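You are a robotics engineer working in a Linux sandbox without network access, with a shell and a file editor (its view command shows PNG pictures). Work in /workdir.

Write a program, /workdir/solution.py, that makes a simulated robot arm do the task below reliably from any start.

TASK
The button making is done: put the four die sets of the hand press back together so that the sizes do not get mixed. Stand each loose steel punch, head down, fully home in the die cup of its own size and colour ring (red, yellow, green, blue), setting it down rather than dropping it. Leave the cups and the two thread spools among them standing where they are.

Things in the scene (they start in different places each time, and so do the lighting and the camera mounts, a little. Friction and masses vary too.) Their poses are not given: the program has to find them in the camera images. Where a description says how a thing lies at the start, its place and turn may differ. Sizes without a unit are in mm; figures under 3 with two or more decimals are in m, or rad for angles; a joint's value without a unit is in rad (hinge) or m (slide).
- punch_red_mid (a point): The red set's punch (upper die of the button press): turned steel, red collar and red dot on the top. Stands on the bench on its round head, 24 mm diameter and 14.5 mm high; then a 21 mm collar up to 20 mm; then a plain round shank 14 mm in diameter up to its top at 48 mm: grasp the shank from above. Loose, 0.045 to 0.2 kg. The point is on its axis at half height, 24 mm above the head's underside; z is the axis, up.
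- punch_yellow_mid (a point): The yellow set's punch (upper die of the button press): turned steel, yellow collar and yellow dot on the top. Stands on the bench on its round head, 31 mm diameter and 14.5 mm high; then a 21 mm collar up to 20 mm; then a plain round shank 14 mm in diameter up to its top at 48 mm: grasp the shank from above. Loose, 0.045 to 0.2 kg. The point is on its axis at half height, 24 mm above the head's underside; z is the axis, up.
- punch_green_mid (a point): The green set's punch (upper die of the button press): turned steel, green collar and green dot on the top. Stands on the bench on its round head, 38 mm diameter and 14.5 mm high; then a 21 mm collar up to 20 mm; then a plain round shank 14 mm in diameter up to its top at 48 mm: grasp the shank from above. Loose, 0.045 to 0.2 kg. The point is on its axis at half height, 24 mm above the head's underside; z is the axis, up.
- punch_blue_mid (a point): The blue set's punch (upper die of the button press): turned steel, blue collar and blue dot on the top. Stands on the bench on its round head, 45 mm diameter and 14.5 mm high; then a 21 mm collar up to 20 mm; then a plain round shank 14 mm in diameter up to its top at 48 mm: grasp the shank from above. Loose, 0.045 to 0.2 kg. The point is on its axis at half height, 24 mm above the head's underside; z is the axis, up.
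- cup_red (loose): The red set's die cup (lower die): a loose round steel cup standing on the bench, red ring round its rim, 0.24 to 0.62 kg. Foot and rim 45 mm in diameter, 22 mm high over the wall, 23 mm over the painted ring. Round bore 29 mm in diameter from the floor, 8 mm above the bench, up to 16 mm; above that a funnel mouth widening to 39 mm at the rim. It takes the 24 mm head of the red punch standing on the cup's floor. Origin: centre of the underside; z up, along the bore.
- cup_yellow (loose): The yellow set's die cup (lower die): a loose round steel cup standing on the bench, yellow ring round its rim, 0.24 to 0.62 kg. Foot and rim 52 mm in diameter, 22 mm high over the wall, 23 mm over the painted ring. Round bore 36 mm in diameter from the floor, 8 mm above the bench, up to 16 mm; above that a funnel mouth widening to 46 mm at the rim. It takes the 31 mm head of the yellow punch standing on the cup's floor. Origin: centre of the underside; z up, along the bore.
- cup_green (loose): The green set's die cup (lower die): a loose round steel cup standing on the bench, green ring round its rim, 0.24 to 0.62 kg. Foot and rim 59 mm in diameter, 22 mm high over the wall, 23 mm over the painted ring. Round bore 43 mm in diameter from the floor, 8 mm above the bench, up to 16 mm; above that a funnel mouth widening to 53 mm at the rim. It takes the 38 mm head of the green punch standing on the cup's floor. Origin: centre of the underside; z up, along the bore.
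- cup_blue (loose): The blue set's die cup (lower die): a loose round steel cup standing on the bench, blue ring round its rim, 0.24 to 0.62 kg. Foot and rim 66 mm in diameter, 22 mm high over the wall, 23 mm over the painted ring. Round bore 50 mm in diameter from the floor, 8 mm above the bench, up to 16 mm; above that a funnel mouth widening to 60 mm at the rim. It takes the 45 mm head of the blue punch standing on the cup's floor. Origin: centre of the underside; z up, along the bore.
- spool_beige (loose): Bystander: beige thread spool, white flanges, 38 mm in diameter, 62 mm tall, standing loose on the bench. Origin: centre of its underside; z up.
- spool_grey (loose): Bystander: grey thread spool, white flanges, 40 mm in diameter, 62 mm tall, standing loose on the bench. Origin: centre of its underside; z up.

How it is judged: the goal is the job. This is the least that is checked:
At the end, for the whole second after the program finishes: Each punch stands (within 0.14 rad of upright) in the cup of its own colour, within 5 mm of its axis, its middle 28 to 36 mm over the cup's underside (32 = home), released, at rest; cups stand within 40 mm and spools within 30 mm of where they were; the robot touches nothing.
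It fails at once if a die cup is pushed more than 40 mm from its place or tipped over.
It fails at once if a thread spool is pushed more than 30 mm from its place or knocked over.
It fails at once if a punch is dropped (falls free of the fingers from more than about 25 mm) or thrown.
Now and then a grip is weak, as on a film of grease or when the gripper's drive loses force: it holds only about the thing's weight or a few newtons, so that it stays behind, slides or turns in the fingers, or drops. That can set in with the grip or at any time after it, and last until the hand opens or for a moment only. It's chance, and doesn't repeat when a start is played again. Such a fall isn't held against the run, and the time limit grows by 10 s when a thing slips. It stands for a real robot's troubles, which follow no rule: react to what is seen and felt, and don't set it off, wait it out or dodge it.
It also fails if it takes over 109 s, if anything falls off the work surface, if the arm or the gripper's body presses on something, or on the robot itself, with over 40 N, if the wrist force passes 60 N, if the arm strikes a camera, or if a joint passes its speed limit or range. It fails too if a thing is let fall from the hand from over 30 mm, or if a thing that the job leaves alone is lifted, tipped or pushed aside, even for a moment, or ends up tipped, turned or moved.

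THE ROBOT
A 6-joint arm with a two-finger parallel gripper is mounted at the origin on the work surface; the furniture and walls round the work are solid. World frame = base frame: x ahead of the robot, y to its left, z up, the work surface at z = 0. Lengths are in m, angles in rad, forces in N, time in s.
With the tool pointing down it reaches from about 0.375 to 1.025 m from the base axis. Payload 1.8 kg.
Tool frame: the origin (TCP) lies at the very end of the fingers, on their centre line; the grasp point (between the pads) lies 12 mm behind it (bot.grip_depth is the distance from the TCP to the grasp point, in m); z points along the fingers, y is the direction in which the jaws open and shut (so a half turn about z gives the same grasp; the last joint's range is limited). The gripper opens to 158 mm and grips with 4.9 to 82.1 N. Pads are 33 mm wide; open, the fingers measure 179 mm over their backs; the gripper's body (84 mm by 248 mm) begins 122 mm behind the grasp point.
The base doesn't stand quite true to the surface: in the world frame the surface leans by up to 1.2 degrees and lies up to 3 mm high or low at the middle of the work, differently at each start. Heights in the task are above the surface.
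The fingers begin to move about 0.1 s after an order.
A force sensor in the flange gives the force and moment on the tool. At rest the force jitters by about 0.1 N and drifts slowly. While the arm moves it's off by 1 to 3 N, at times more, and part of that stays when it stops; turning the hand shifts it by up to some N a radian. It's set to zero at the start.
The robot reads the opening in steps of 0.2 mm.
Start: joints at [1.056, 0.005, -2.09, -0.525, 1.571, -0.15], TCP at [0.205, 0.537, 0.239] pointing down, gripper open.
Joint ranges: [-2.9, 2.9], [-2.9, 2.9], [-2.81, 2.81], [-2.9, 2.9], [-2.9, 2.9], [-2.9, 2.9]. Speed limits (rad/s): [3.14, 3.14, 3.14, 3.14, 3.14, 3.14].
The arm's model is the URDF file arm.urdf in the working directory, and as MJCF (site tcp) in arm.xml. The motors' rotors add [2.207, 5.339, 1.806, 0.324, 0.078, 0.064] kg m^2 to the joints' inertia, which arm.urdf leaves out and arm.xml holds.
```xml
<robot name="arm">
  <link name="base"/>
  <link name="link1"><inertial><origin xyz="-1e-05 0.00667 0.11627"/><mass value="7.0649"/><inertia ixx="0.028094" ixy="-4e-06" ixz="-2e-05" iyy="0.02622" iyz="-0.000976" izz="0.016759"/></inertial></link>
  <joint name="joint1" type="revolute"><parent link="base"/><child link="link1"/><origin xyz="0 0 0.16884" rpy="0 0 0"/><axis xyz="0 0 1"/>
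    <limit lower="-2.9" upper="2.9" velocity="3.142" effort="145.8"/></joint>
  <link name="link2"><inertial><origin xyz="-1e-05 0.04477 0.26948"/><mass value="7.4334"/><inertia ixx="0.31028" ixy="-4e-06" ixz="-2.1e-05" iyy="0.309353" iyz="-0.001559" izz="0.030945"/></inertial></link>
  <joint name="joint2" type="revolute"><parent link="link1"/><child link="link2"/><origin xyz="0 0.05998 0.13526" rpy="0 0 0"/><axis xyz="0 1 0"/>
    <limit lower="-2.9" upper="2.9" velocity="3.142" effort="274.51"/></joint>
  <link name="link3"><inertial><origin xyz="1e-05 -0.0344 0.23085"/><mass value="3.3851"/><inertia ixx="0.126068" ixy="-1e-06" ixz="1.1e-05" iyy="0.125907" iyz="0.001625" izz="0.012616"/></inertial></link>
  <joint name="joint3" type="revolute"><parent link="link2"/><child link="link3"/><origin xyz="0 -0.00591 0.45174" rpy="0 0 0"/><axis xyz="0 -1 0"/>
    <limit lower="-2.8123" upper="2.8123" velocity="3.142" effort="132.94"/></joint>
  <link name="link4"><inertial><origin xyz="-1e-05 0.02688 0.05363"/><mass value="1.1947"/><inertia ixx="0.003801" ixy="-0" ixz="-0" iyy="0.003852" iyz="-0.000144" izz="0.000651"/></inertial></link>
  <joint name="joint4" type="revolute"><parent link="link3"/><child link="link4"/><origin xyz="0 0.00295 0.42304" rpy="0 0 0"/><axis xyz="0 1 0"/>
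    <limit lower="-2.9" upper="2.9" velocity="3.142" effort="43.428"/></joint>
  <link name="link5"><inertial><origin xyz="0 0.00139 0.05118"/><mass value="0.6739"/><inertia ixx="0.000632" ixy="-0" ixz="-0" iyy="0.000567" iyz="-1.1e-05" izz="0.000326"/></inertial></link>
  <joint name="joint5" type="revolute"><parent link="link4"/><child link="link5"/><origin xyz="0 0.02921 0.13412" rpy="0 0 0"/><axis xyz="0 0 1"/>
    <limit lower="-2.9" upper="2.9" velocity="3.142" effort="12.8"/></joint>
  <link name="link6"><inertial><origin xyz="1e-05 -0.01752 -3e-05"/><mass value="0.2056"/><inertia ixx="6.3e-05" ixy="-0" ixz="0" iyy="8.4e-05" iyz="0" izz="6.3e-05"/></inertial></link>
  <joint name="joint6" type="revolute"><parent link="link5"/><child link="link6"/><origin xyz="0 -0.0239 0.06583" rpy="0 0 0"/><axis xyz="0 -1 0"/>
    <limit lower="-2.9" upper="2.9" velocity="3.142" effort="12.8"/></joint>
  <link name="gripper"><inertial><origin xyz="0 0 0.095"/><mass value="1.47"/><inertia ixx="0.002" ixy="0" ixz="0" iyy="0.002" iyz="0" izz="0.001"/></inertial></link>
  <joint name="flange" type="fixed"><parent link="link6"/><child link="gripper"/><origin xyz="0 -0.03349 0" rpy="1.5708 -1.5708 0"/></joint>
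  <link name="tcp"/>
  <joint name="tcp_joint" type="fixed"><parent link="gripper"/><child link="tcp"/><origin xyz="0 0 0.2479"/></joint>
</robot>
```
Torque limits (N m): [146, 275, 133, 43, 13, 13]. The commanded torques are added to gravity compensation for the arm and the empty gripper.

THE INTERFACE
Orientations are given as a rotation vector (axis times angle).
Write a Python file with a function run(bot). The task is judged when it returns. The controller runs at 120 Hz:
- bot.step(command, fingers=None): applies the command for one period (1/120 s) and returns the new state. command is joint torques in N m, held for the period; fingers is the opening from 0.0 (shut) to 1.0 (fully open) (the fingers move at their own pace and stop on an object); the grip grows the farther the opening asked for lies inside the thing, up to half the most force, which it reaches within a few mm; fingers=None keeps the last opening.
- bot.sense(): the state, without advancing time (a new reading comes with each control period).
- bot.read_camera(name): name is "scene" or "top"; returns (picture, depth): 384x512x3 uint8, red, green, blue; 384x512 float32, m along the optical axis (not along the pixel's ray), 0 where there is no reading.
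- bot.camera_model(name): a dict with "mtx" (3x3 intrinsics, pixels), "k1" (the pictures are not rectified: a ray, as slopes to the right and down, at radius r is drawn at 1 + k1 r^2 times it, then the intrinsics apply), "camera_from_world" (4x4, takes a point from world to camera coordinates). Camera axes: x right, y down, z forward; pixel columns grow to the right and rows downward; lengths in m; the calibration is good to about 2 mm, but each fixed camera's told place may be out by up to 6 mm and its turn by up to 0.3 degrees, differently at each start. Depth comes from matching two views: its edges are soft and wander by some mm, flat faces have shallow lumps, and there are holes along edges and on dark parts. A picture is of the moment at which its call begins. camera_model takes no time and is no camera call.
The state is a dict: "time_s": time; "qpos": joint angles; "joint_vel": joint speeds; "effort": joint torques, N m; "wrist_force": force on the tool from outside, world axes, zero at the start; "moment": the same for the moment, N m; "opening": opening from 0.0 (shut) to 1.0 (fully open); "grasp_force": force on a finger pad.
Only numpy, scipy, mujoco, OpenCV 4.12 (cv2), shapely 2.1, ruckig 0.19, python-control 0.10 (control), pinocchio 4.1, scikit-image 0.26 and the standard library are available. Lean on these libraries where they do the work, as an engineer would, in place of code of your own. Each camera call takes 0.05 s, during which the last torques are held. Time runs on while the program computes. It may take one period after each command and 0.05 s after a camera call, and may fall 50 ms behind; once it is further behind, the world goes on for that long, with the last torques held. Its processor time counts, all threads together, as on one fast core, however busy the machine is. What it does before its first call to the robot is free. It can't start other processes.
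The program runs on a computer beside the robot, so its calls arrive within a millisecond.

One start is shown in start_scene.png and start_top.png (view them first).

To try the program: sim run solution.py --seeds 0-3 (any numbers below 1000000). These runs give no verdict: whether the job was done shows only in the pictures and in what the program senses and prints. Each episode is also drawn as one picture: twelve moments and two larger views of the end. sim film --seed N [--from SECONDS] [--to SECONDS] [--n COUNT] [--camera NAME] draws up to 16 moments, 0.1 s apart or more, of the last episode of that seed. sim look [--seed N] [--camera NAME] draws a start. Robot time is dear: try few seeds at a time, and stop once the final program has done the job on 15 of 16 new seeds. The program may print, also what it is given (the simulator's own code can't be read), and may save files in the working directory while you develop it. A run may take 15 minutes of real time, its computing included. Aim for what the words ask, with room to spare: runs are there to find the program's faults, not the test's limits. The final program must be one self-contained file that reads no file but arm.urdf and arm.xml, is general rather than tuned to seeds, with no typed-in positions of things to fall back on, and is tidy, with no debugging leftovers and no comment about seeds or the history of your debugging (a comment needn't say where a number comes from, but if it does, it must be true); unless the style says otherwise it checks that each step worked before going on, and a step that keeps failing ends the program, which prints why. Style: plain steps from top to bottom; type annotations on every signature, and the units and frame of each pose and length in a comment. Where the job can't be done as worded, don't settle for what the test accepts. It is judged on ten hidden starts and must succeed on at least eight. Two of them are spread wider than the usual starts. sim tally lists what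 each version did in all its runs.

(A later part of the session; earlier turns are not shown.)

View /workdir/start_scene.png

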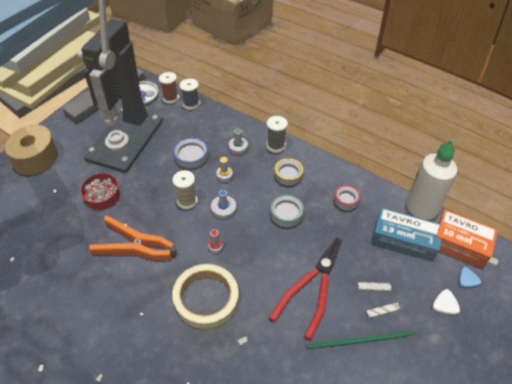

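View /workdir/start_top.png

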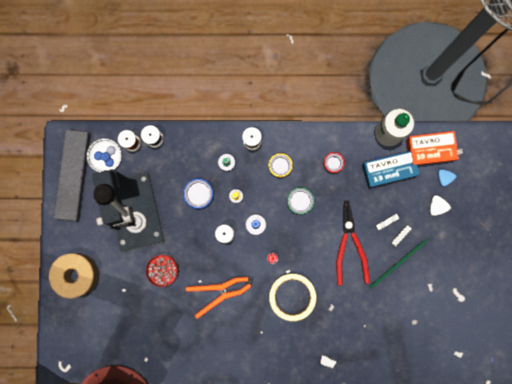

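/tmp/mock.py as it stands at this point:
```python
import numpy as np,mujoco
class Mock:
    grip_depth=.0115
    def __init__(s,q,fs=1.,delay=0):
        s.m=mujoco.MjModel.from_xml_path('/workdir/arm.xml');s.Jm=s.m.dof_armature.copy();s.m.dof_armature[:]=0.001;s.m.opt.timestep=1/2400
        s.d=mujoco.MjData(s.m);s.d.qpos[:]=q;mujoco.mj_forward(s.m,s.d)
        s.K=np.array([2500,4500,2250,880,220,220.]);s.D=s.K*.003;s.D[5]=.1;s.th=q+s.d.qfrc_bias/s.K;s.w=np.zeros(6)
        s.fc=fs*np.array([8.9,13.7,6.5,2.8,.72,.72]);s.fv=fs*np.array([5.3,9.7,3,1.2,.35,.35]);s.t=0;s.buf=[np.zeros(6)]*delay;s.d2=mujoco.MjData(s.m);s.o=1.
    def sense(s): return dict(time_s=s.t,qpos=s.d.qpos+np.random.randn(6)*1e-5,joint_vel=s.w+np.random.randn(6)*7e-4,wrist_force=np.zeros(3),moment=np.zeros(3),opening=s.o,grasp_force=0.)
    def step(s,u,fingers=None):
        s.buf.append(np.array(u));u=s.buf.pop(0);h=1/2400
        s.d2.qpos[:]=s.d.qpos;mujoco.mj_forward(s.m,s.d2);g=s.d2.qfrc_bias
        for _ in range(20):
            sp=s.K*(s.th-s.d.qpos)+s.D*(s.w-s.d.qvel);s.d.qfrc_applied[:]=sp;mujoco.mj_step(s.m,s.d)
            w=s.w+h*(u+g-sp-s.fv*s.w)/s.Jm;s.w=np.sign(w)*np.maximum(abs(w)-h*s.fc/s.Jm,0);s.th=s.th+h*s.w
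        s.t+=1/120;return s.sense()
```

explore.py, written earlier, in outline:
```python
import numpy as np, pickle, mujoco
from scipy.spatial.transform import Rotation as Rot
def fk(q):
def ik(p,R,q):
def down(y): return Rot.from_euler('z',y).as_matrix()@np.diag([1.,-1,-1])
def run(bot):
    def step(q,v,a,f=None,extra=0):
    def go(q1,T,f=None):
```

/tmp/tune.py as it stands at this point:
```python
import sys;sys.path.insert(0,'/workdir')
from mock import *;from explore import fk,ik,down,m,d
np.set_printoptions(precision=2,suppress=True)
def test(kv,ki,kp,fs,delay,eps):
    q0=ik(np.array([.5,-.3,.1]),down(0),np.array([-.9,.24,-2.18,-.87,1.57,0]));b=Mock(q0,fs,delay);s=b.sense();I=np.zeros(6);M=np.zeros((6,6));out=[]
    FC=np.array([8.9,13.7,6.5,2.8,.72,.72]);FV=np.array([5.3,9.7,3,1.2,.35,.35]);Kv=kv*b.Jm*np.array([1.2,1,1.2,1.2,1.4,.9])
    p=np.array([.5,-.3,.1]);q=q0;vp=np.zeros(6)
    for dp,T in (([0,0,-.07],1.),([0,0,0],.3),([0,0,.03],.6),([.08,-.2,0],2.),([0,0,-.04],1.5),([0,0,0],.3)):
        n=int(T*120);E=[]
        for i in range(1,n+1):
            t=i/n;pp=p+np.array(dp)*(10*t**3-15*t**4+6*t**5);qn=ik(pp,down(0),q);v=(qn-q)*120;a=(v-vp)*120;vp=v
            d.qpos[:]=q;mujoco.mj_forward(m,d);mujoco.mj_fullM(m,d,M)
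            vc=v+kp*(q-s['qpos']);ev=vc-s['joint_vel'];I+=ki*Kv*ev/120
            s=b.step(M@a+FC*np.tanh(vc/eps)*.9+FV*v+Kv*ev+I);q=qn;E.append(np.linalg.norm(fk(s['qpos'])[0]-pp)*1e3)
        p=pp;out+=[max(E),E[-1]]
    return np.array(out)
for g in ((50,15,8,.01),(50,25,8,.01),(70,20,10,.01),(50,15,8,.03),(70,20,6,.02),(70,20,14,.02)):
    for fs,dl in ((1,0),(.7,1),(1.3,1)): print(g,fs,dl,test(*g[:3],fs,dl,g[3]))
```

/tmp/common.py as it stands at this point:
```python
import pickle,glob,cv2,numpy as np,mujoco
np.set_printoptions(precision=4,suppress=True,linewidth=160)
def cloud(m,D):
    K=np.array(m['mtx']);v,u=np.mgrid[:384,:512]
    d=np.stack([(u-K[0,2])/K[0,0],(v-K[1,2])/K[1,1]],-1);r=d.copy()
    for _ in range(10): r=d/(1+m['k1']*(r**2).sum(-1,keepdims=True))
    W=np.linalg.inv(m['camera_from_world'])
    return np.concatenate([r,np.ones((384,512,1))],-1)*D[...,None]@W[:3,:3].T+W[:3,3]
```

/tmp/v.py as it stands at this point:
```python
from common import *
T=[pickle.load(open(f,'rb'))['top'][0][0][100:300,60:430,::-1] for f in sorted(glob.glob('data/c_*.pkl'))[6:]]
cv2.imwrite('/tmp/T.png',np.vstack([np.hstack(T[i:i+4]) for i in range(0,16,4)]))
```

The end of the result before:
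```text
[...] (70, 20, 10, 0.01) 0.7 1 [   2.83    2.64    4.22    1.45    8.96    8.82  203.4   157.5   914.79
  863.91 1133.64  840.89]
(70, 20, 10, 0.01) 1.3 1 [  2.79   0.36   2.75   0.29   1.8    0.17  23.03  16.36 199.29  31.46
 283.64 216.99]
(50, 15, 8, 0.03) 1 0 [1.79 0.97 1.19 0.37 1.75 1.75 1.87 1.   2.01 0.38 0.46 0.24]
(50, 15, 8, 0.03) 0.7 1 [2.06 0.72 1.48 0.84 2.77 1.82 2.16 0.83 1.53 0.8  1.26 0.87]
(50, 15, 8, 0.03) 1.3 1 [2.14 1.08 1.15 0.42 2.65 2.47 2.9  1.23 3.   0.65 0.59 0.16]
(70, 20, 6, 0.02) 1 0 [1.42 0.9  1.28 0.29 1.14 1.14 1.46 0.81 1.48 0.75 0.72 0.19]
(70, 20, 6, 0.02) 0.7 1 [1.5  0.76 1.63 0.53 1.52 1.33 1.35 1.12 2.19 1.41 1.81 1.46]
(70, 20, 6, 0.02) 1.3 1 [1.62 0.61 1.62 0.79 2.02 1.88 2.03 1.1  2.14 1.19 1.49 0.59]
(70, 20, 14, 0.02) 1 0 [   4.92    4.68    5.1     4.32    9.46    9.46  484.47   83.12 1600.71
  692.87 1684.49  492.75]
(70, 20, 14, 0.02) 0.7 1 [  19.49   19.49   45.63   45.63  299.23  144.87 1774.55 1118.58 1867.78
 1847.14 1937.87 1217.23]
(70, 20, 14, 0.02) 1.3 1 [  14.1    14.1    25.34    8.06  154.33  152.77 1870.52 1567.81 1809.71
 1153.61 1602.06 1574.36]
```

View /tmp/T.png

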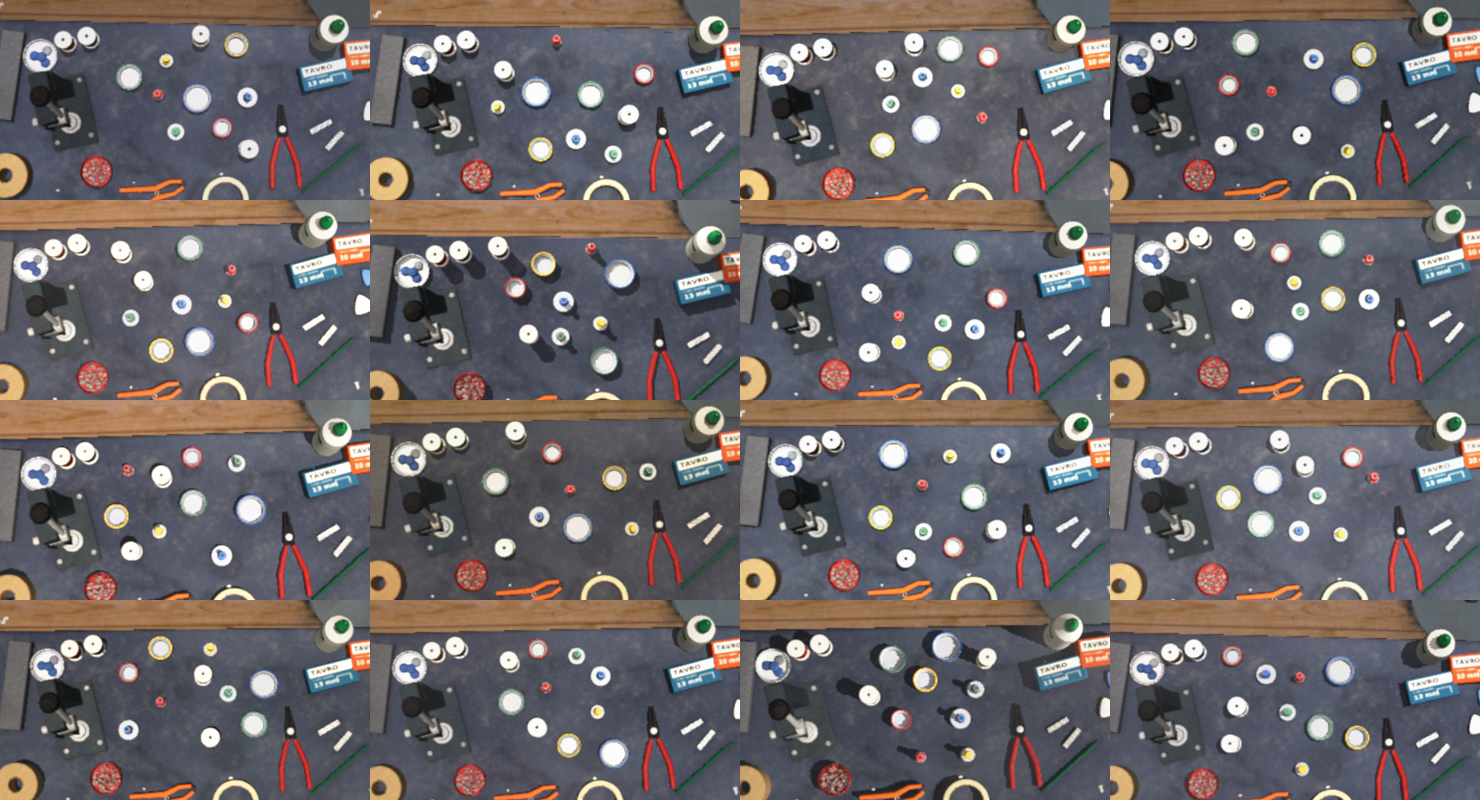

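```bash
cd /workdir; cat > /tmp/tune.py <<'E'
import sys;sys.path.insert(0,'/workdir')
from mock import *;from explore import fk,ik,down,m,d
np.set_printoptions(precision=2,suppress=True,linewidth=150)
def test(kv,ki,kp,eps,lam,kd,fs,delay):
    q0=ik(np.array([.5,-.3,.1]),down(0),np.array([-.9,.24,-2.18,-.87,1.57,0]));b=Mock(q0,fs,delay);s=b.sense();I=np.zeros(6);M=np.zeros((6,6));out=[]
    FC=np.array([8.9,13.7,6.5,2.8,.72,.72]);FV=np.array([5.3,9.7,3,1.2,.35,.35]);Kv=kv*b.Jm*np.array([1.2,1,1.2,1.2,1.4,.9])
    p=np.array([.5,-.3,.1]);q=q0;vp=np.zeros(6);x=q0.copy()
    for dp,T in (([0,0,-.07],1.),([0,0,0],.3),([0,0,.03],.6),([.08,-.2,0],2.),([0,0,-.04],1.5),([0,0,0],.3)):
        n=int(T*120);E=[]
        for i in range(1,n+1):
            t=i/n;pp=p+np.array(dp)*(10*t**3-15*t**4+6*t**5);qn=ik(pp,down(0),q);v=(qn-q)*120;a=(v-vp)*120;vp=v
            d.qpos[:]=q;mujoco.mj_forward(m,d);mujoco.mj_fullM(m,d,M)
            vc=v+kp*(q-x)+kd*(s['qpos']-x);ev=vc-s['joint_vel'];I+=ki*Kv*ev/120
            s0=s;s=b.step(M@a+FC*np.tanh(vc/eps)*.9+FV*v+Kv*ev+I);q=qn;E.append(np.linalg.norm(fk(s['qpos'])[0]-pp)*1e3)
            x=x+(s['joint_vel']+s0['joint_vel'])/240;x+=lam*(s['qpos']-x)/120
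        p=pp;out+=[max(E),E[-1]]
    return np.array(out)
for g in ((60,15,12,.01,4,0),(60,15,12,.01,4,8),(60,15,15,.02,4,5),(70,20,15,.02,6,5),(60,10,20,.01,6,10),(60,15,12,.005,6,6),(70,15,10,.01,8,10)):
    for fs,dl in ((1,0),(.7,1),(1.3,1)): print(g,fs,dl,test(*g,fs,dl))
E
python3 /tmp/tune.py
```

```text
(60, 15, 12, 0.01, 4, 0) 1 0 [1.14 0.89 0.98 0.46 1.48 0.54 1.18 0.58 1.17 0.54 0.62 0.36]
(60, 15, 12, 0.01, 4, 0) 0.7 1 [1.26 0.78 0.88 0.42 1.91 0.54 1.55 0.59 0.64 0.56 0.59 0.32]
(60, 15, 12, 0.01, 4, 0) 1.3 1 [1.48 0.97 1.04 0.38 1.91 0.88 1.44 0.54 1.65 0.13 0.63 0.17]
(60, 15, 12, 0.01, 4, 8) 1 0 [1.27 0.93 1.14 0.54 1.1  0.58 1.59 0.8  0.97 0.62 0.64 0.25]
(60, 15, 12, 0.01, 4, 8) 0.7 1 [1.19 1.   1.17 0.36 1.4  0.33 1.6  0.71 0.71 0.55 0.57 0.29]
(60, 15, 12, 0.01, 4, 8) 1.3 1 [1.63 0.96 1.13 0.36 1.48 0.57 1.54 0.68 1.69 0.72 0.66 0.26]
(60, 15, 15, 0.02, 4, 5) 1 0 [1.57 0.86 1.03 0.39 1.54 0.64 1.43 0.5  1.32 0.21 0.2  0.07]
(60, 15, 15, 0.02, 4, 5) 0.7 1 [1.53 0.96 0.98 0.3  1.87 0.36 1.6  0.54 0.71 0.24 0.28 0.07]
(60, 15, 15, 0.02, 4, 5) 1.3 1 [1.83 1.04 1.05 0.28 1.67 0.91 1.51 0.41 1.88 0.27 0.37 0.07]
(70, 20, 15, 0.02, 6, 5) 1 0 [1.39 0.71 0.82 0.3  1.58 0.59 1.45 0.45 1.08 0.17 0.49 0.1 ]
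(70, 20, 15, 0.02, 6, 5) 0.7 1 [  1.34   0.84   0.84   0.25   1.76   0.69   1.73   1.4  371.18 307.78 548.87 522.51]
(70, 20, 15, 0.02, 6, 5) 1.3 1 [1.51 0.83 0.79 0.26 1.8  1.14 1.44 0.55 1.47 0.39 0.82 0.4 ]
(60, 10, 20, 0.01, 6, 10) 1 0 [1.23 0.93 1.06 0.43 1.65 0.36 1.26 0.49 0.74 0.24 0.39 0.1 ]
(60, 10, 20, 0.01, 6, 10) 0.7 1 [1.2  1.02 1.09 0.4  2.18 0.08 1.27 0.55 0.68 0.33 0.56 0.25]
(60, 10, 20, 0.01, 6, 10) 1.3 1 [1.53 1.04 1.19 0.34 2.03 0.45 1.44 0.46 1.1  0.14 0.34 0.25]
(60, 15, 12, 0.005, 6, 6) 1 0 [1.04 0.9  1.07 0.43 1.5  0.5  1.14 0.56 0.89 0.38 0.55 0.28]
(60, 15, 12, 0.005, 6, 6) 0.7 1 [0.9  0.81 1.01 0.43 1.73 0.33 1.26 0.52 0.53 0.38 0.53 0.25]
(60, 15, 12, 0.005, 6, 6) 1.3 1 [1.49 1.05 1.18 0.39 1.8  0.42 1.28 0.58 1.43 0.46 0.47 0.15]
(70, 15, 10, 0.01, 8, 10) 1 0 [1.27 1.04 1.22 0.44 1.65 0.78 1.3  0.65 1.03 0.64 0.66 0.17]
(70, 15, 10, 0.01, 8, 10) 0.7 1 [1.2  1.17 1.27 0.37 1.89 0.41 1.2  0.66 0.71 0.65 0.63 0.16]
(70, 15, 10, 0.01, 8, 10) 1.3 1 [1.59 1.01 1.28 0.24 1.82 0.54 1.2  0.71 1.49 0.8  0.76 0.2 ]
```

```bash
mkdir -p /workdir/parts; cd /workdir; cat > parts/1_head.py <<'E'
"""Stand each punch of a button press in the die cup of its own colour.

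Conventions: lengths in m, angles in rad, forces in N, time in s. Positions, directions and
rotation matrices are in the world (base) frame unless a comment names another frame.
"""
from __future__ import annotations

from dataclasses import dataclass
from typing import Any, Callable

import cv2
import mujoco
import numpy as np
import ruckig
from scipy import ndimage
from scipy.interpolate import CubicSpline
from scipy.optimize import least_squares
from scipy.spatial import cKDTree
from scipy.spatial.transform import Rotation, Slerp
from skimage.graph import route_through_array

Array = np.ndarray
cv2.setNumThreads(1)

UP = np.array([0.0, 0.0, 1.0])

# The parts: radii, and heights over the part's own underside (m).
HEAD_RADIUS = {"red": 0.012, "yellow": 0.0155, "green": 0.019, "blue": 0.0225}
HEAD_TOP, COLLAR_TOP, PUNCH_TOP = 0.0145, 0.020, 0.048
COLLAR_RADIUS, SHANK_RADIUS = 0.0105, 0.007
CUP_FLOOR, BORE_TOP, CUP_TOP = 0.008, 0.016, 0.023
BORE_PLAY, MOUTH_PLAY, CUP_WALL = 0.0025, 0.0075, 0.0105  # radii of a cup, less its head's

# Rough colours in the top picture (red, green, blue).
PAINT = {"red": (215, 50, 55), "yellow": (245, 215, 50), "green": (60, 165, 105), "blue": (55, 115, 225)}
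STEEL_LIT, STEEL_SLOPE, STEEL_DARK = (232, 230, 236), (180, 178, 184), (105, 105, 110)


class Failure(Exception):
    """A step failed for good; the message says why."""


E
cat > parts/2_vision.py <<'E'
# ---------------------------------------------------------------- seeing

@dataclass
class Camera:
    matrix: Array    # intrinsics, pixels
    k1: float        # radial distortion
    rotation: Array  # camera axes in the world frame
    centre: Array    # m, world

    def project(self, points: Array) -> Array:
        """Pixels (column, row) of world points (m)."""
        local = (points - self.centre) @ self.rotation
        slopes = local[..., :2] / local[..., 2:]
        slopes = slopes * (1 + self.k1 * np.sum(slopes ** 2, axis=-1, keepdims=True))
        return slopes * np.diag(self.matrix)[:2] + self.matrix[:2, 2]

    def rays(self, pixels: Array) -> Array:
        """World directions through pixels, scaled to 1 m along the optical axis."""
        drawn = (pixels - self.matrix[:2, 2]) / np.diag(self.matrix)[:2]
        slopes = drawn
        for _ in range(3):
            slopes = drawn / (1 + self.k1 * np.sum(slopes ** 2, axis=-1, keepdims=True))
        return slopes @ self.rotation[:, :2].T + self.rotation[:, 2]

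    def cloud(self, depth: Array) -> Array:
        """World points (m) of the pixels that have a depth reading."""
        rows, columns = np.nonzero(depth > 0)
        return self.centre + self.rays(np.c_[columns, rows]) * depth[rows, columns, None]


@dataclass
class Bench:
    slope: Array  # rise per m along world x and y
    level: float  # world z at x = y = 0 (m)

    def z(self, xy: Array) -> Array:
        """World z (m) of the surface under world points."""
        return xy[..., :2] @ self.slope + self.level

    def point(self, xy: Array, height: float = 0.0) -> Array:
        """World point (m) at a height (m) over the surface."""
        return np.r_[xy[:2], self.z(xy) + height]

    def under_pixel(self, camera: Camera, pixel: Array, height: float) -> Array:
        """World xy (m) of what is seen at a pixel, given its height (m) over the surface."""
        ray = camera.rays(pixel)
        reach = (self.z(camera.centre) + height - camera.centre[2]) / (ray[2] - ray[:2] @ self.slope)
        return (camera.centre + reach * ray)[:2]


@dataclass
class Part:
    base: Array         # centre of the underside, m, world
    axis: Array         # unit vector from the underside to the top, world
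    match: float = 0.0  # correlation of the part's drawing with the picture, 1 at best


# A shape is painted layer by layer. Each layer is the outline of a cylinder on the part's axis:
# (radius, from height, to height, colour), in m in the part's frame.
Shape = list[tuple[float, float, float, tuple[float, ...]]]


def cup_shape(colour: str) -> Shape:
    head = HEAD_RADIUS[colour]
    return [(head + CUP_WALL, 0.0, CUP_TOP, STEEL_DARK),
            (head + CUP_WALL, CUP_TOP, CUP_TOP, PAINT[colour]),
            (head + MOUTH_PLAY, CUP_TOP, CUP_TOP, STEEL_SLOPE),
            (head + BORE_PLAY, BORE_TOP, BORE_TOP, STEEL_LIT)]


def punch_shape(colour: str) -> Shape:
    head, paint = HEAD_RADIUS[colour], PAINT[colour]
    return [(head, 0.0, HEAD_TOP, STEEL_DARK),
            (head, HEAD_TOP, HEAD_TOP, STEEL_LIT),
            (COLLAR_RADIUS, HEAD_TOP, COLLAR_TOP, tuple(0.6 * c for c in paint)),
            (COLLAR_RADIUS, COLLAR_TOP, COLLAR_TOP, paint),
            (SHANK_RADIUS, COLLAR_TOP, PUNCH_TOP, STEEL_DARK),
            (SHANK_RADIUS, PUNCH_TOP, PUNCH_TOP, STEEL_LIT),
            (0.8 * SHANK_RADIUS, PUNCH_TOP, PUNCH_TOP, paint)]


CIRCLE = np.array([[np.cos(a), np.sin(a)] for a in np.linspace(0, 2 * np.pi, 32, endpoint=False)])


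def draw(camera: Camera, shape: Shape, part: Part, corner: Array, backdrop: Array) -> tuple[Array, Array]:
    """Paint a part over a patch whose first pixel is `corner`; return the patch and the part's cover."""
    fine = 4
    rows, columns = backdrop.shape[:2]
    canvas = np.zeros((rows * fine, columns * fine, 4), np.uint8)
    rim = CIRCLE @ np.linalg.svd(part.axis[None])[2][1:]
    for radius, low, high, colour in shape:
        points = part.base + np.vstack([radius * rim + low * part.axis, radius * rim + high * part.axis])
        pixels = (camera.project(points) - corner + 0.5) * fine - 0.5
        outline = cv2.convexHull(np.round(pixels * 16).astype(np.int32))
        cv2.fillConvexPoly(canvas, outline, (*colour, 255), shift=4)
    patch = cv2.resize(canvas, (columns, rows), interpolation=cv2.INTER_AREA).astype(np.float32)
    patch = cv2.GaussianBlur(patch, (5, 5), 0.7)
    cover = patch[..., 3] / 255
    return patch[..., :3] + backdrop * (1 - cover[..., None]), cover


def features(picture: Array) -> Array:
    """Brightness and two colour contrasts, weighted so that paint counts for more than shadow."""
    red, green, blue = picture[..., 0], picture[..., 1], picture[..., 2]
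    light = (red + green + blue) / 3 + 60
    return np.stack([0.4 * np.log(light), (red - green) / light, ((red + green) / 2 - blue) / light], axis=-1)


def window(camera: Camera, point: Array, picture: Array, half: int = 22) -> tuple[Array, tuple[slice, slice]]:
    """First pixel and slices of the square patch round a world point (m)."""
    corner = np.round(camera.project(point)).astype(int) - half
    corner = np.clip(corner, 0, np.array(picture.shape[1::-1]) - 2 * half - 1)
    return corner, np.s_[corner[1]:corner[1] + 2 * half + 1, corner[0]:corner[0] + 2 * half + 1]


@dataclass
class View:
    """One picture from above, and what is needed to find parts in it."""
    camera: Camera
    bench: Bench
    picture: Array
    backdrop: Array  # the picture as expected without the part sought

    def fit(self, shape: Shape, pose: Callable[[Array], Part], guess: Array, hollow: float = 0.0) -> Part:
        """Adjust a pose's parameters (m) until the part's drawing agrees with the picture.

        The top within `hollow` (m) of the part's axis is left out of the comparison.
        """
        start = pose(guess)
        corner, patch = window(self.camera, start.base + HEAD_TOP * start.axis, self.picture)
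        backdrop = self.backdrop[patch]
        compared = ndimage.binary_dilation(draw(self.camera, shape, start, corner, backdrop)[1] > 0.1)
        if hollow:
            compared &= draw(self.camera, [(hollow, CUP_TOP, CUP_TOP, STEEL_LIT)], start, corner, backdrop)[1] < 0.5

        def signature(picture: Array) -> Array:
            values = features(picture[compared])
            values = (values - values.mean(axis=0)).ravel()
            return values / (np.linalg.norm(values) + 1e-9)

        def misfit(shift: Array) -> Array:
            return signature(draw(self.camera, shape, pose(guess + shift), corner, backdrop)[0]) - seen

        def slopes(shift: Array) -> Array:
            steps = 0.0007 * np.eye(len(shift))
            return np.array([misfit(shift + step) - misfit(shift - step) for step in steps]).T / 0.0014

        seen = signature(self.picture[patch])
        best = least_squares(misfit, np.zeros(len(guess)), slopes, x_scale=0.003, max_nfev=5)
        part = pose(guess + best.x)
        part.match = 1 - best.cost
        return part

    def standing(self, height: float) -> Callable[[Array], Part]:
        """Poses, by world xy (m), of a part upright at a height (m) over the bench."""
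        return lambda xy: Part(self.bench.point(xy, height), UP)

    def search(self, shape: Shape, sample: Part, count: int) -> list[Array]:
        """World xy (m) of the base at the places that look most like a sample part."""
        corner, patch = window(self.camera, sample.base, self.picture)
        plain = np.zeros_like(self.picture[patch]) + np.median(self.backdrop[::16, ::16], axis=(0, 1))
        drawing, cover = draw(self.camera, shape, sample, corner, plain)
        left, top, width, height = cv2.boundingRect(ndimage.binary_dilation(cover > 0.1).astype(np.uint8))
        template = features(drawing[top:top + height, left:left + width])
        scores = cv2.matchTemplate(features(self.picture), template, cv2.TM_CCOEFF_NORMED)
        base_pixel = self.camera.project(sample.base) - corner - (left, top)
        places = []
        for _ in range(count):
            peak = cv2.minMaxLoc(scores)[3]
            cv2.circle(scores, peak, 8, -1.0, -1)
            places.append(self.bench.under_pixel(self.camera, peak + base_pixel, 0.0))
        return places

    def find_standing(self, shape: Shape) -> Part:
        """The best fit of a part upright on the bench, anywhere in the picture."""
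        middle = self.bench.under_pixel(self.camera, self.camera.matrix[:2, 2], 0.0)
        places = self.search(shape, self.standing(0.0)(middle), 2)
        return max((self.fit(shape, self.standing(0.0), xy) for xy in places), key=lambda part: part.match)


def fit_bench(points: Array) -> Bench:
    """The work surface in a cloud of world points (m)."""
    points = points[np.abs(points[:, 2]) < 0.03][::7]
    design = np.c_[points[:, :2], np.ones(len(points))]
    near = np.ones(len(points), bool)
    for tolerance in (0.010, 0.006, 0.004, 0.003, 0.003):
        plane = np.linalg.lstsq(design[near], points[near, 2], rcond=None)[0]
        near = np.abs(design @ plane - points[:, 2]) < tolerance
    return Bench(plane[:2], plane[2])


E
cat parts/1_head.py parts/2_vision.py > /tmp/vis.py
cat > /tmp/v.py <<'E'
from common import *
from vis import *
import time
tiles=[];ALL=[]
for f in sorted(glob.glob('data/c_*.pkl')):
    d=pickle.load(open(f,'rb'));m=d['top_model'];W=np.linalg.inv(m['camera_from_world'])
    cam=Camera(np.array(m['mtx']),m['k1'],W[:3,:3],W[:3,3]);t0=time.process_time()
    b=fit_bench(cam.cloud(d['top'][0][1]));pic=d['top'][0][0].astype(np.float32)
    bd=np.zeros_like(pic)+np.median(pic[200:].reshape(-1,3),axis=0);V=View(cam,b,pic,bd);row=[];sc=[];sec=[];dif=[];P=[]
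    for sh in (cup_shape,punch_shape):
        for c in PAINT:
            p=V.find_standing(sh(c));sc.append(p.match)
            fits=sorted([V.fit(sh(c),V.standing(0),xy).match for xy in V.search(sh(c),p,4)]);sec.append(fits[-2])
            q=V.fit(sh(c),V.standing(0),p.base[:2],HEAD_RADIUS[c]+.004 if sh is cup_shape else 0);dif.append(np.linalg.norm(q.base-p.base)*1e3)
            co,pa=window(cam,p.base,pic,19);row+=[pic[pa],draw(cam,sh(c),p,co,bd[pa])[0]];P.append(p.base)
    P=np.array(P);ALL.append(P);D=np.linalg.norm(P[:,None]-P,axis=2)+np.eye(8)
    print(np.round(sc,2),np.round(sec,2),np.round(dif,1),'%.3f %.2f'%(D.min(),time.process_time()-t0));tiles.append(np.hstack(row))
A=np.vstack(ALL);print(A.min(0),A.max(0))
cv2.imwrite('/tmp/T.png',cv2.resize(np.vstack(tiles)[...,::-1],None,fx=2.3,fy=2.3,interpolation=cv2.INTER_CUBIC))
E
OMP_NUM_THREADS=1 python3 /tmp/v.py
```

View /tmp/T.png

```text
[0.95 0.94 0.9  0.93 0.92 0.91 0.81 0.86] [0.44 0.46 0.52 0.58 0.57 0.63 0.4  0.37] [0. 0. 0. 0. 0. 0. 0. 0.] 0.081 0.93
[0.98 0.97 0.95 0.98 0.96 0.93 0.89 0.91] [0.51 0.5  0.55 0.62 0.51 0.63 0.43 0.36] [0. 0. 0. 0. 0. 0. 0. 0.] 0.067 0.89
[0.98 0.96 0.92 0.98 0.94 0.93 0.89 0.89] [0.48 0.47 0.54 0.59 0.5  0.63 0.42 0.37] [0. 0. 0. 0. 0. 0. 0. 0.] 0.070 0.90
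[0.97 0.96 0.92 0.95 0.95 0.93 0.88 0.92] [0.48 0.46 0.51 0.55 0.51 0.57 0.41 0.36] [0. 0. 0. 0. 0. 0. 0. 0.] 0.058 0.90
[0.98 0.97 0.96 0.97 0.96 0.94 0.89 0.89] [0.4  0.45 0.53 0.59 0.37 0.63 0.43 0.47] [0.  0.  0.  0.  0.  0.  0.1 0. ] 0.078 0.85
[0.97 0.97 0.93 0.95 0.94 0.9  0.88 0.9 ] [0.44 0.46 0.52 0.55 0.5  0.68 0.4  0.52] [0. 0. 0. 0. 0. 0. 0. 0.] 0.082 0.75
[0.98 0.97 0.93 0.95 0.98 0.94 0.9  0.9 ] [0.46 0.47 0.54 0.6  0.47 0.64 0.47 0.37] [0.  0.  0.  0.  0.  0.  0.  0.1] 0.074 0.77
[0.96 0.97 0.92 0.95 0.96 0.92 0.87 0.9 ] [0.41 0.48 0.56 0.6  0.5  0.61 0.42 0.35] [0. 0. 0. 0. 0. 0. 0. 0.] 0.081 0.73
[0.97 0.97 0.9  0.93 0.94 0.89 0.85 0.89] [0.38 0.48 0.47 0.54 0.47 0.6  0.44 0.37] [0. 0. 0. 0. 0. 0. 0. 0.] 0.080 0.76
[0.97 0.97 0.92 0.97 0.96 0.96 0.9  0.92] [0.45 0.52 0.56 0.59 0.49 0.54 0.49 0.4 ] [0.  0.  0.1 0.  0.  0.  0.  0. ] 0.086 0.74
[0.98 0.97 0.94 0.97 0.95 0.93 0.88 0.92] [0.45 0.43 0.53 0.56 0.57 0.56 0.39 0.37] [0. 0. 0. 0. 0. 0. 0. 0.] 0.071 0.77
[0.95 0.94 0.89 0.93 0.94 0.93 0.83 0.89] [0.45 0.48 0.52 0.58 0.55 0.58 0.46 0.34] [0. 0. 0. 0. 0. 0. 0. 0.] 0.076 0.76
[0.95 0.97 0.94 0.95 0.94 0.94 0.88 0.87] [0.41 0.5  0.56 0.58 0.53 0.66 0.42 0.36] [0. 0. 0. 0. 0. 0. 0. 0.] 0.059 0.76
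[0.97 0.97 0.94 0.95 0.97 0.94 0.9  0.88] [0.46 0.49 0.56 0.6  0.56 0.65 0.42 0.35] [0.  0.  0.  0.  0.  0.1 0.  0.1] 0.065 0.78
[0.97 0.97 0.91 0.96 0.96 0.92 0.81 0.87] [0.47 0.48 0.56 0.56 0.4  0.63 0.4  0.37] [0.  0.  0.1 0.  0.  0.  0.  0. ] 0.095 0.77
[0.97 0.96 0.88 0.93 0.95 0.95 0.83 0.85] [0.54 0.54 0.51 0.54 0.49 0.49 0.49 0.42] [0. 0. 0. 0. 0. 0. 0. 0.] 0.075 0.77
[0.97 0.97 0.92 0.95 0.95 0.91 0.88 0.88] [0.43 0.48 0.54 0.61 0.53 0.67 0.41 0.35] [0. 0. 0. 0. 0. 0. 0. 0.] 0.075 0.77
[0.97 0.97 0.93 0.93 0.95 0.94 0.87 0.91] [0.39 0.45 0.51 0.59 0.6  0.62 0.39 0.52] [0. 0. 0. 0. 0. 0. 0. 0.] 0.063 0.77
[0.98 0.96 0.95 0.95 0.95 0.94 0.91 0.88] [0.48 0.52 0.56 0.58 0.55 0.63 0.45 0.52] [0. 0. 0. 0. 0. 0. 0. 0.] 0.082 0.74
[0.97 0.97 0.94 0.96 0.97 0.94 0.88 0.89] [0.48 0.55 0.54 0.6  0.58 0.52 0.46 0.39] [0.  0.  0.  0.  0.  0.2 0.  0. ] 0.070 0.79
[0.94 0.92 0.84 0.89 0.95 0.94 0.8  0.87] [0.51 0.42 0.58 0.54 0.52 0.58 0.42 0.47] [0.  0.  0.2 0.  0.  0.  0.  0.1] 0.073 0.78
[0.97 0.96 0.93 0.96 0.96 0.95 0.88 0.94] [0.41 0.47 0.57 0.56 0.52 0.6  0.46 0.4 ] [0. 0. 0. 0. 0. 0. 0. 0.] 0.075 0.79
[ 0.3304 -0.4836 -0.0095] [ 0.6    -0.1214  0.0154]
[ WARN:0@17.887] global loadsave.cpp:1063 imwrite_ Unsupported depth image for selected encoder is fallbacked to CV_8U.
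```

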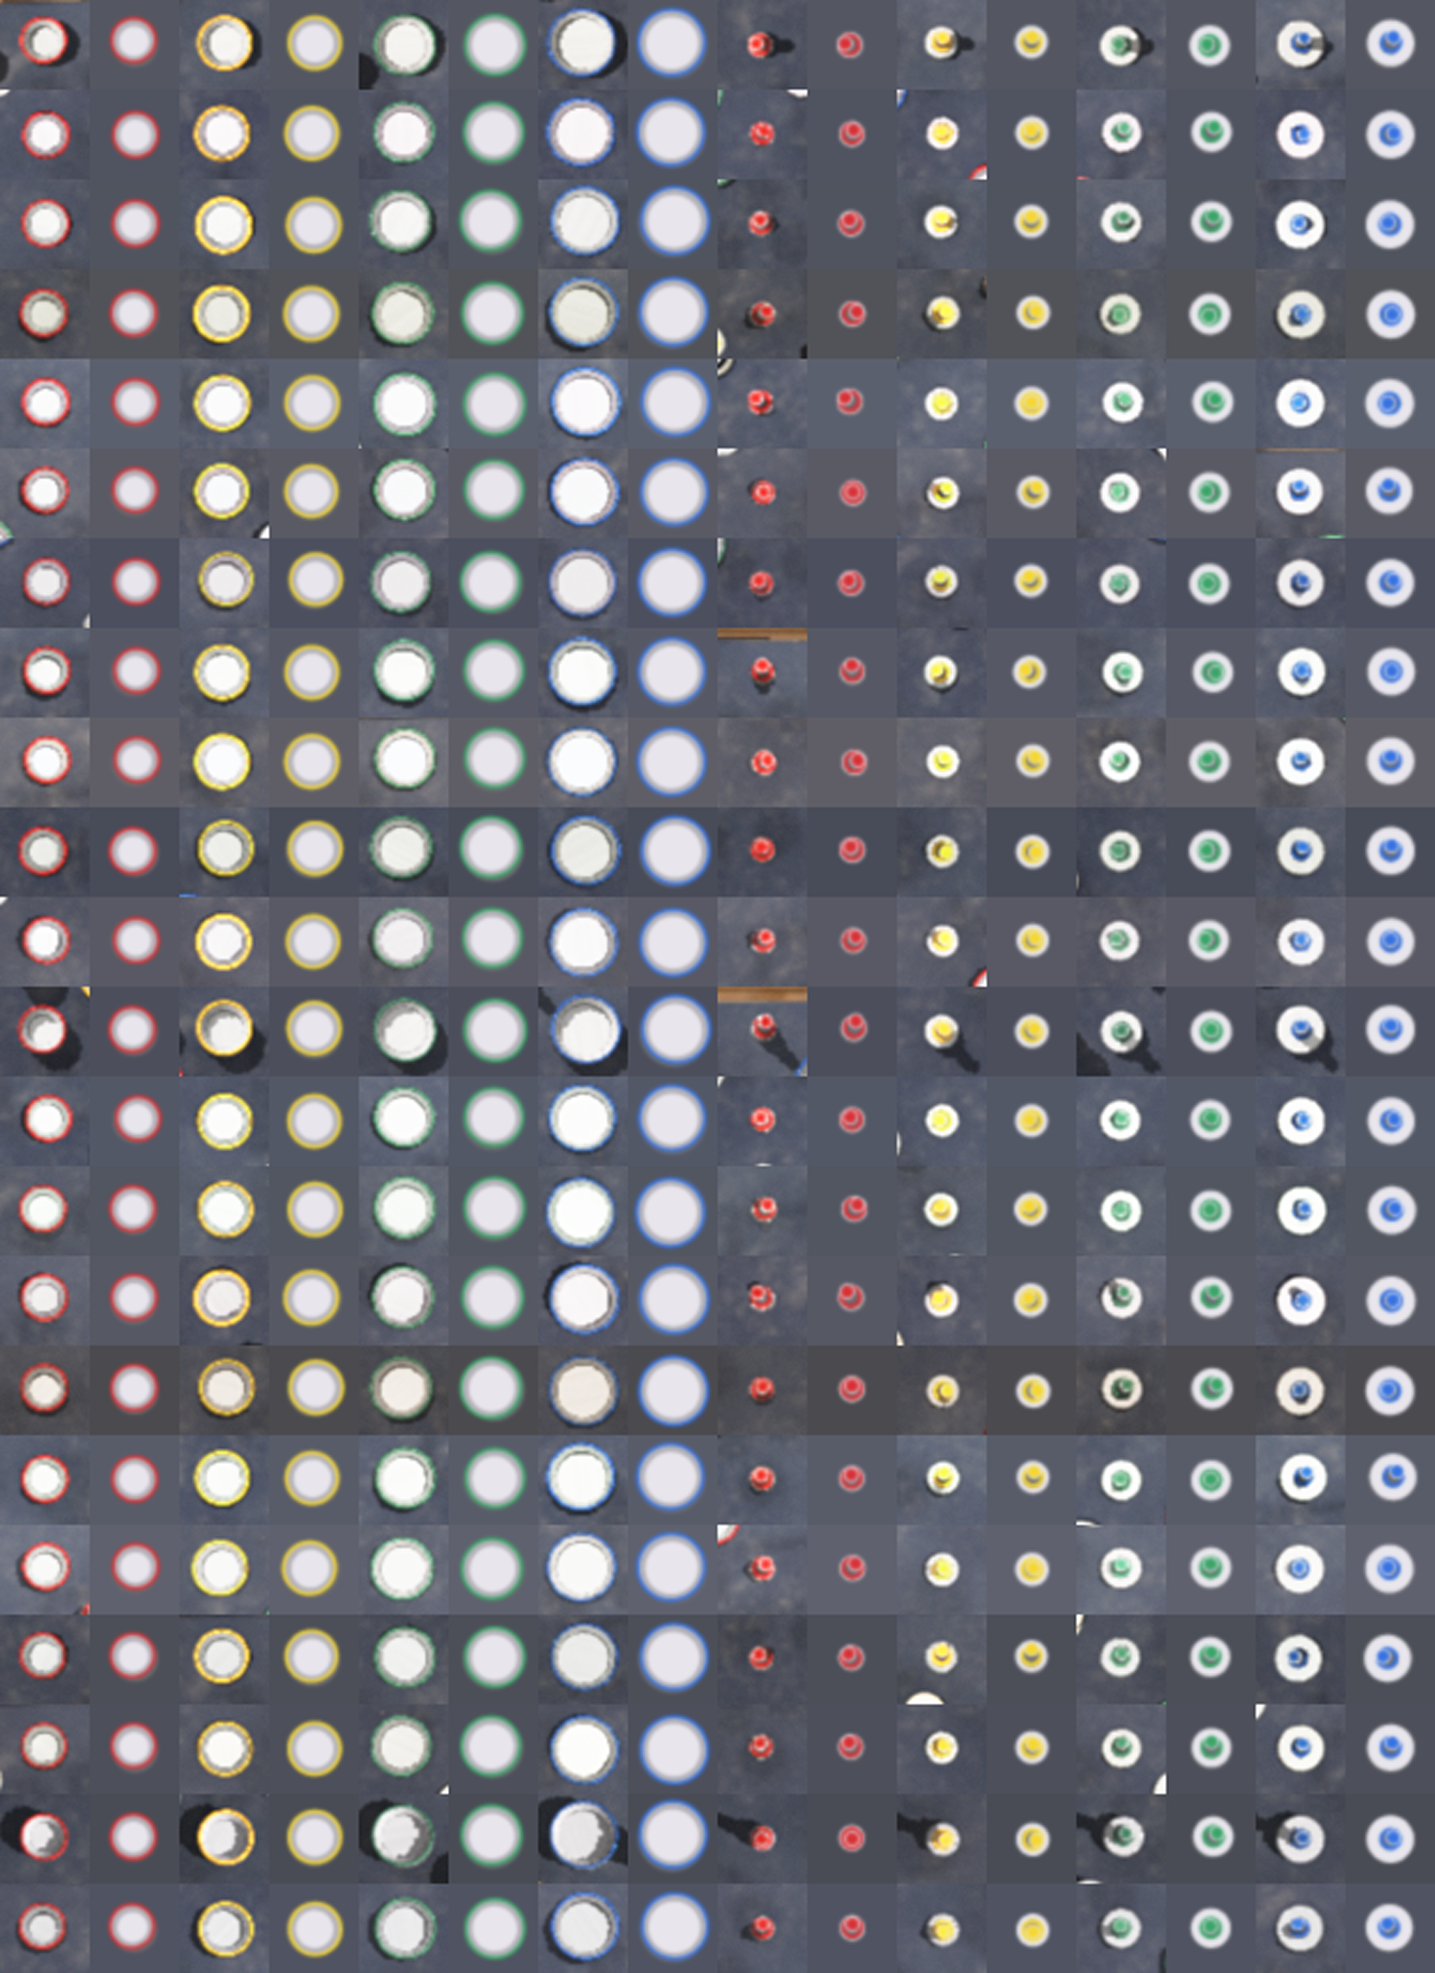

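```bash
cd /workdir; python3 - <<'E'
s=open('parts/2_vision.py').read()
s=s.replace('''        def slopes(shift: Array) -> Array:
            steps = 0.0007 * np.eye(len(shift))
            return np.array([misfit(shift + step) - misfit(shift - step) for step in steps]).T / 0.0014

        seen = signature(self.picture[patch])
        best = least_squares(misfit, np.zeros(len(guess)), slopes, x_scale=0.003, max_nfev=5)
        part = pose(guess + best.x)
        part.match = 1 - best.cost
        return part
''','''        # Gauss-Newton steps with wide differences, because the drawing changes in small jumps.
        seen = signature(self.picture[patch])
        shift, step = np.zeros(len(guess)), 0.001
        for turn in range(6):
            if turn % 3 == 0:
                slopes = np.array([misfit(shift + d) - misfit(shift - d) for d in step * np.eye(len(guess))])
            shift -= np.clip(np.linalg.lstsq(slopes.T / (2 * step), misfit(shift), rcond=1e-2)[0], -0.003, 0.003)
        part = pose(guess + shift)
        part.match = 1 - np.sum(misfit(shift) ** 2) / 2
        return part
''')
s=s.replace('''        points = part.base + np.vstack([radius * rim + low * part.axis, radius * rim + high * part.axis])
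''','''        circle = part.base + (radius - 0.0003) * rim  # filling adds about this much to the radius
        points = np.vstack([circle + low * part.axis, circle + high * part.axis])
''').replace('0.8 * SHANK','0.75 * SHANK').replace('fine = 4','fine = 5')
open('parts/2_vision.py','w').write(s)
E
cat parts/1_head.py parts/2_vision.py > /tmp/vis.py
cat > /tmp/v.py <<'E'
from common import *
from vis import *
import time
for f in sorted(glob.glob('data/c_*.pkl')):
    d=pickle.load(open(f,'rb'));m=d['top_model'];W=np.linalg.inv(m['camera_from_world'])
    cam=Camera(np.array(m['mtx']),m['k1'],W[:3,:3],W[:3,3]);t0=time.process_time()
    b=fit_bench(cam.cloud(d['top'][0][1]));pic=d['top'][0][0].astype(np.float32)
    bd=np.zeros_like(pic)+np.median(pic[200:].reshape(-1,3),axis=0);V=View(cam,b,pic,bd);row=[];sc=[];sec=[];dif=[];P=[]
    for sh in (cup_shape,punch_shape):
        for c in PAINT:
            p=V.find_standing(sh(c));sc.append(p.match)
            q=V.fit(sh(c),V.standing(0),p.base[:2]+[.002,-.002]);sec.append(np.linalg.norm(q.base-p.base)*1e3)
            q=V.fit(sh(c),V.standing(0),p.base[:2],HEAD_RADIUS[c]+.005 if sh is cup_shape else 0);dif.append(np.linalg.norm(q.base-p.base)*1e3)
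    print(np.round(sc,2),np.round(sec,1),np.round(dif,1),'%.2f'%(time.process_time()-t0))
E
OMP_NUM_THREADS=1 python3 /tmp/v.py
```

```text
[0.93 0.93 0.89 0.91 0.92 0.92 0.83 0.89] [0.1 0.  0.4 0.3 0.8 0.1 0.3 0. ] [0.1 0.  0.3 0.1 0.6 0.1 0.1 0. ] 0.39
[0.96 0.96 0.94 0.96 0.97 0.94 0.93 0.94] [0.  0.  0.2 0.1 0.1 0.2 0.  0.1] [0.  0.  0.  0.  0.  0.  0.  0.1] 0.40
[0.95 0.93 0.91 0.96 0.95 0.94 0.92 0.91] [0.  0.2 0.4 0.1 0.2 0.1 0.  0. ] [0.  0.1 0.  0.1 0.1 0.  0.  0. ] 0.38
[0.95 0.94 0.91 0.93 0.94 0.94 0.9  0.93] [0.1 0.2 0.2 0.  0.1 0.2 0.1 0. ] [0.  0.1 0.1 0.  0.1 0.1 0.  0. ] 0.38
[0.96 0.95 0.94 0.95 0.97 0.95 0.92 0.92] [0.  0.1 0.2 0.  0.2 0.1 0.  0.3] [0.  0.  0.  0.1 0.2 0.1 0.  0.1] 0.39
[0.95 0.95 0.9  0.92 0.95 0.93 0.91 0.93] [0.  0.1 0.2 0.1 0.1 0.1 0.2 0.1] [0.  0.  0.  0.1 0.1 0.1 0.  0. ] 0.37
[0.96 0.95 0.92 0.94 0.97 0.96 0.93 0.92] [0.  0.  0.4 0.3 0.2 0.1 0.  0. ] [0.  0.  0.1 0.1 0.1 0.  0.  0.1] 0.39
[0.93 0.94 0.91 0.93 0.96 0.94 0.9  0.92] [0.1 0.  0.2 0.3 0.  0.2 0.  0.1] [0.2 0.  0.1 0.1 0.1 0.  0.  0. ] 0.39
[0.95 0.95 0.88 0.9  0.96 0.92 0.89 0.93] [0.1 0.1 0.3 0.2 0.  0.  0.2 0. ] [0.1 0.  0.3 0.  0.1 0.  0.  0. ] 0.38
[0.94 0.95 0.91 0.95 0.96 0.96 0.93 0.95] [0.1 0.  0.5 0.  0.3 0.2 0.1 0.1] [0.  0.  0.2 0.  0.1 0.  0.  0. ] 0.39
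[0.95 0.94 0.93 0.95 0.95 0.94 0.92 0.94] [0.  0.1 0.3 0.1 0.2 0.  0.  0.1] [0.  0.  0.2 0.  0.  0.  0.  0. ] 0.38
[0.92 0.92 0.88 0.91 0.96 0.94 0.86 0.91] [0.1 0.  0.6 0.1 0.  0.1 0.  0. ] [0.  0.  0.3 0.2 0.  0.1 0.  0. ] 0.39
[0.91 0.94 0.92 0.92 0.95 0.95 0.91 0.9 ] [0.  0.  0.2 0.2 0.  0.1 0.  0.1] [0.1 0.  0.1 0.2 0.  0.  0.  0. ] 0.39
[0.94 0.95 0.94 0.94 0.97 0.95 0.92 0.91] [0.1 0.  0.2 0.3 0.  0.1 0.  0. ] [0.  0.  0.2 0.1 0.  0.1 0.  0. ] 0.36
[0.95 0.95 0.89 0.94 0.96 0.93 0.85 0.9 ] [0.  0.1 0.5 0.1 0.1 0.3 0.  0. ] [0.  0.  0.2 0.  0.1 0.  0.  0.1] 0.39
[0.96 0.96 0.87 0.92 0.94 0.96 0.86 0.88] [0.  0.  0.7 0.3 0.3 0.2 0.  0.1] [0.  0.  0.3 0.  0.  0.  0.  0. ] 0.39
[0.93 0.94 0.91 0.93 0.96 0.93 0.9  0.92] [0.1 0.1 0.2 0.1 0.2 0.1 0.  0. ] [0.  0.  0.1 0.  0.  0.1 0.1 0. ] 0.36
[0.94 0.94 0.9  0.9  0.96 0.94 0.91 0.93] [0.  0.1 0.5 0.3 0.  0.  0.  0.1] [0.1 0.1 0.3 0.2 0.  0.  0.  0. ] 0.37
[0.95 0.94 0.94 0.94 0.96 0.96 0.94 0.91] [0.  0.1 0.2 0.3 0.3 0.1 0.  0.1] [0.  0.  0.3 0.4 0.1 0.1 0.  0.1] 0.39
[0.96 0.97 0.94 0.95 0.97 0.95 0.91 0.92] [0.  0.  0.4 0.2 0.1 0.  0.1 0. ] [0.  0.  0.1 0.2 0.  0.1 0.  0. ] 0.39
[0.92 0.89 0.83 0.87 0.95 0.94 0.83 0.89] [0.1 0.1 0.5 0.  0.2 0.2 0.1 0.1] [0.1 0.1 0.5 0.2 0.1 0.  0.2 0.1] 0.38
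[0.96 0.94 0.92 0.95 0.95 0.95 0.91 0.95] [0.1 0.  0.3 0.  0.3 0.4 0.1 0.1] [0.1 0.  0.1 0.  0.  0.1 0.  0. ] 0.38
```

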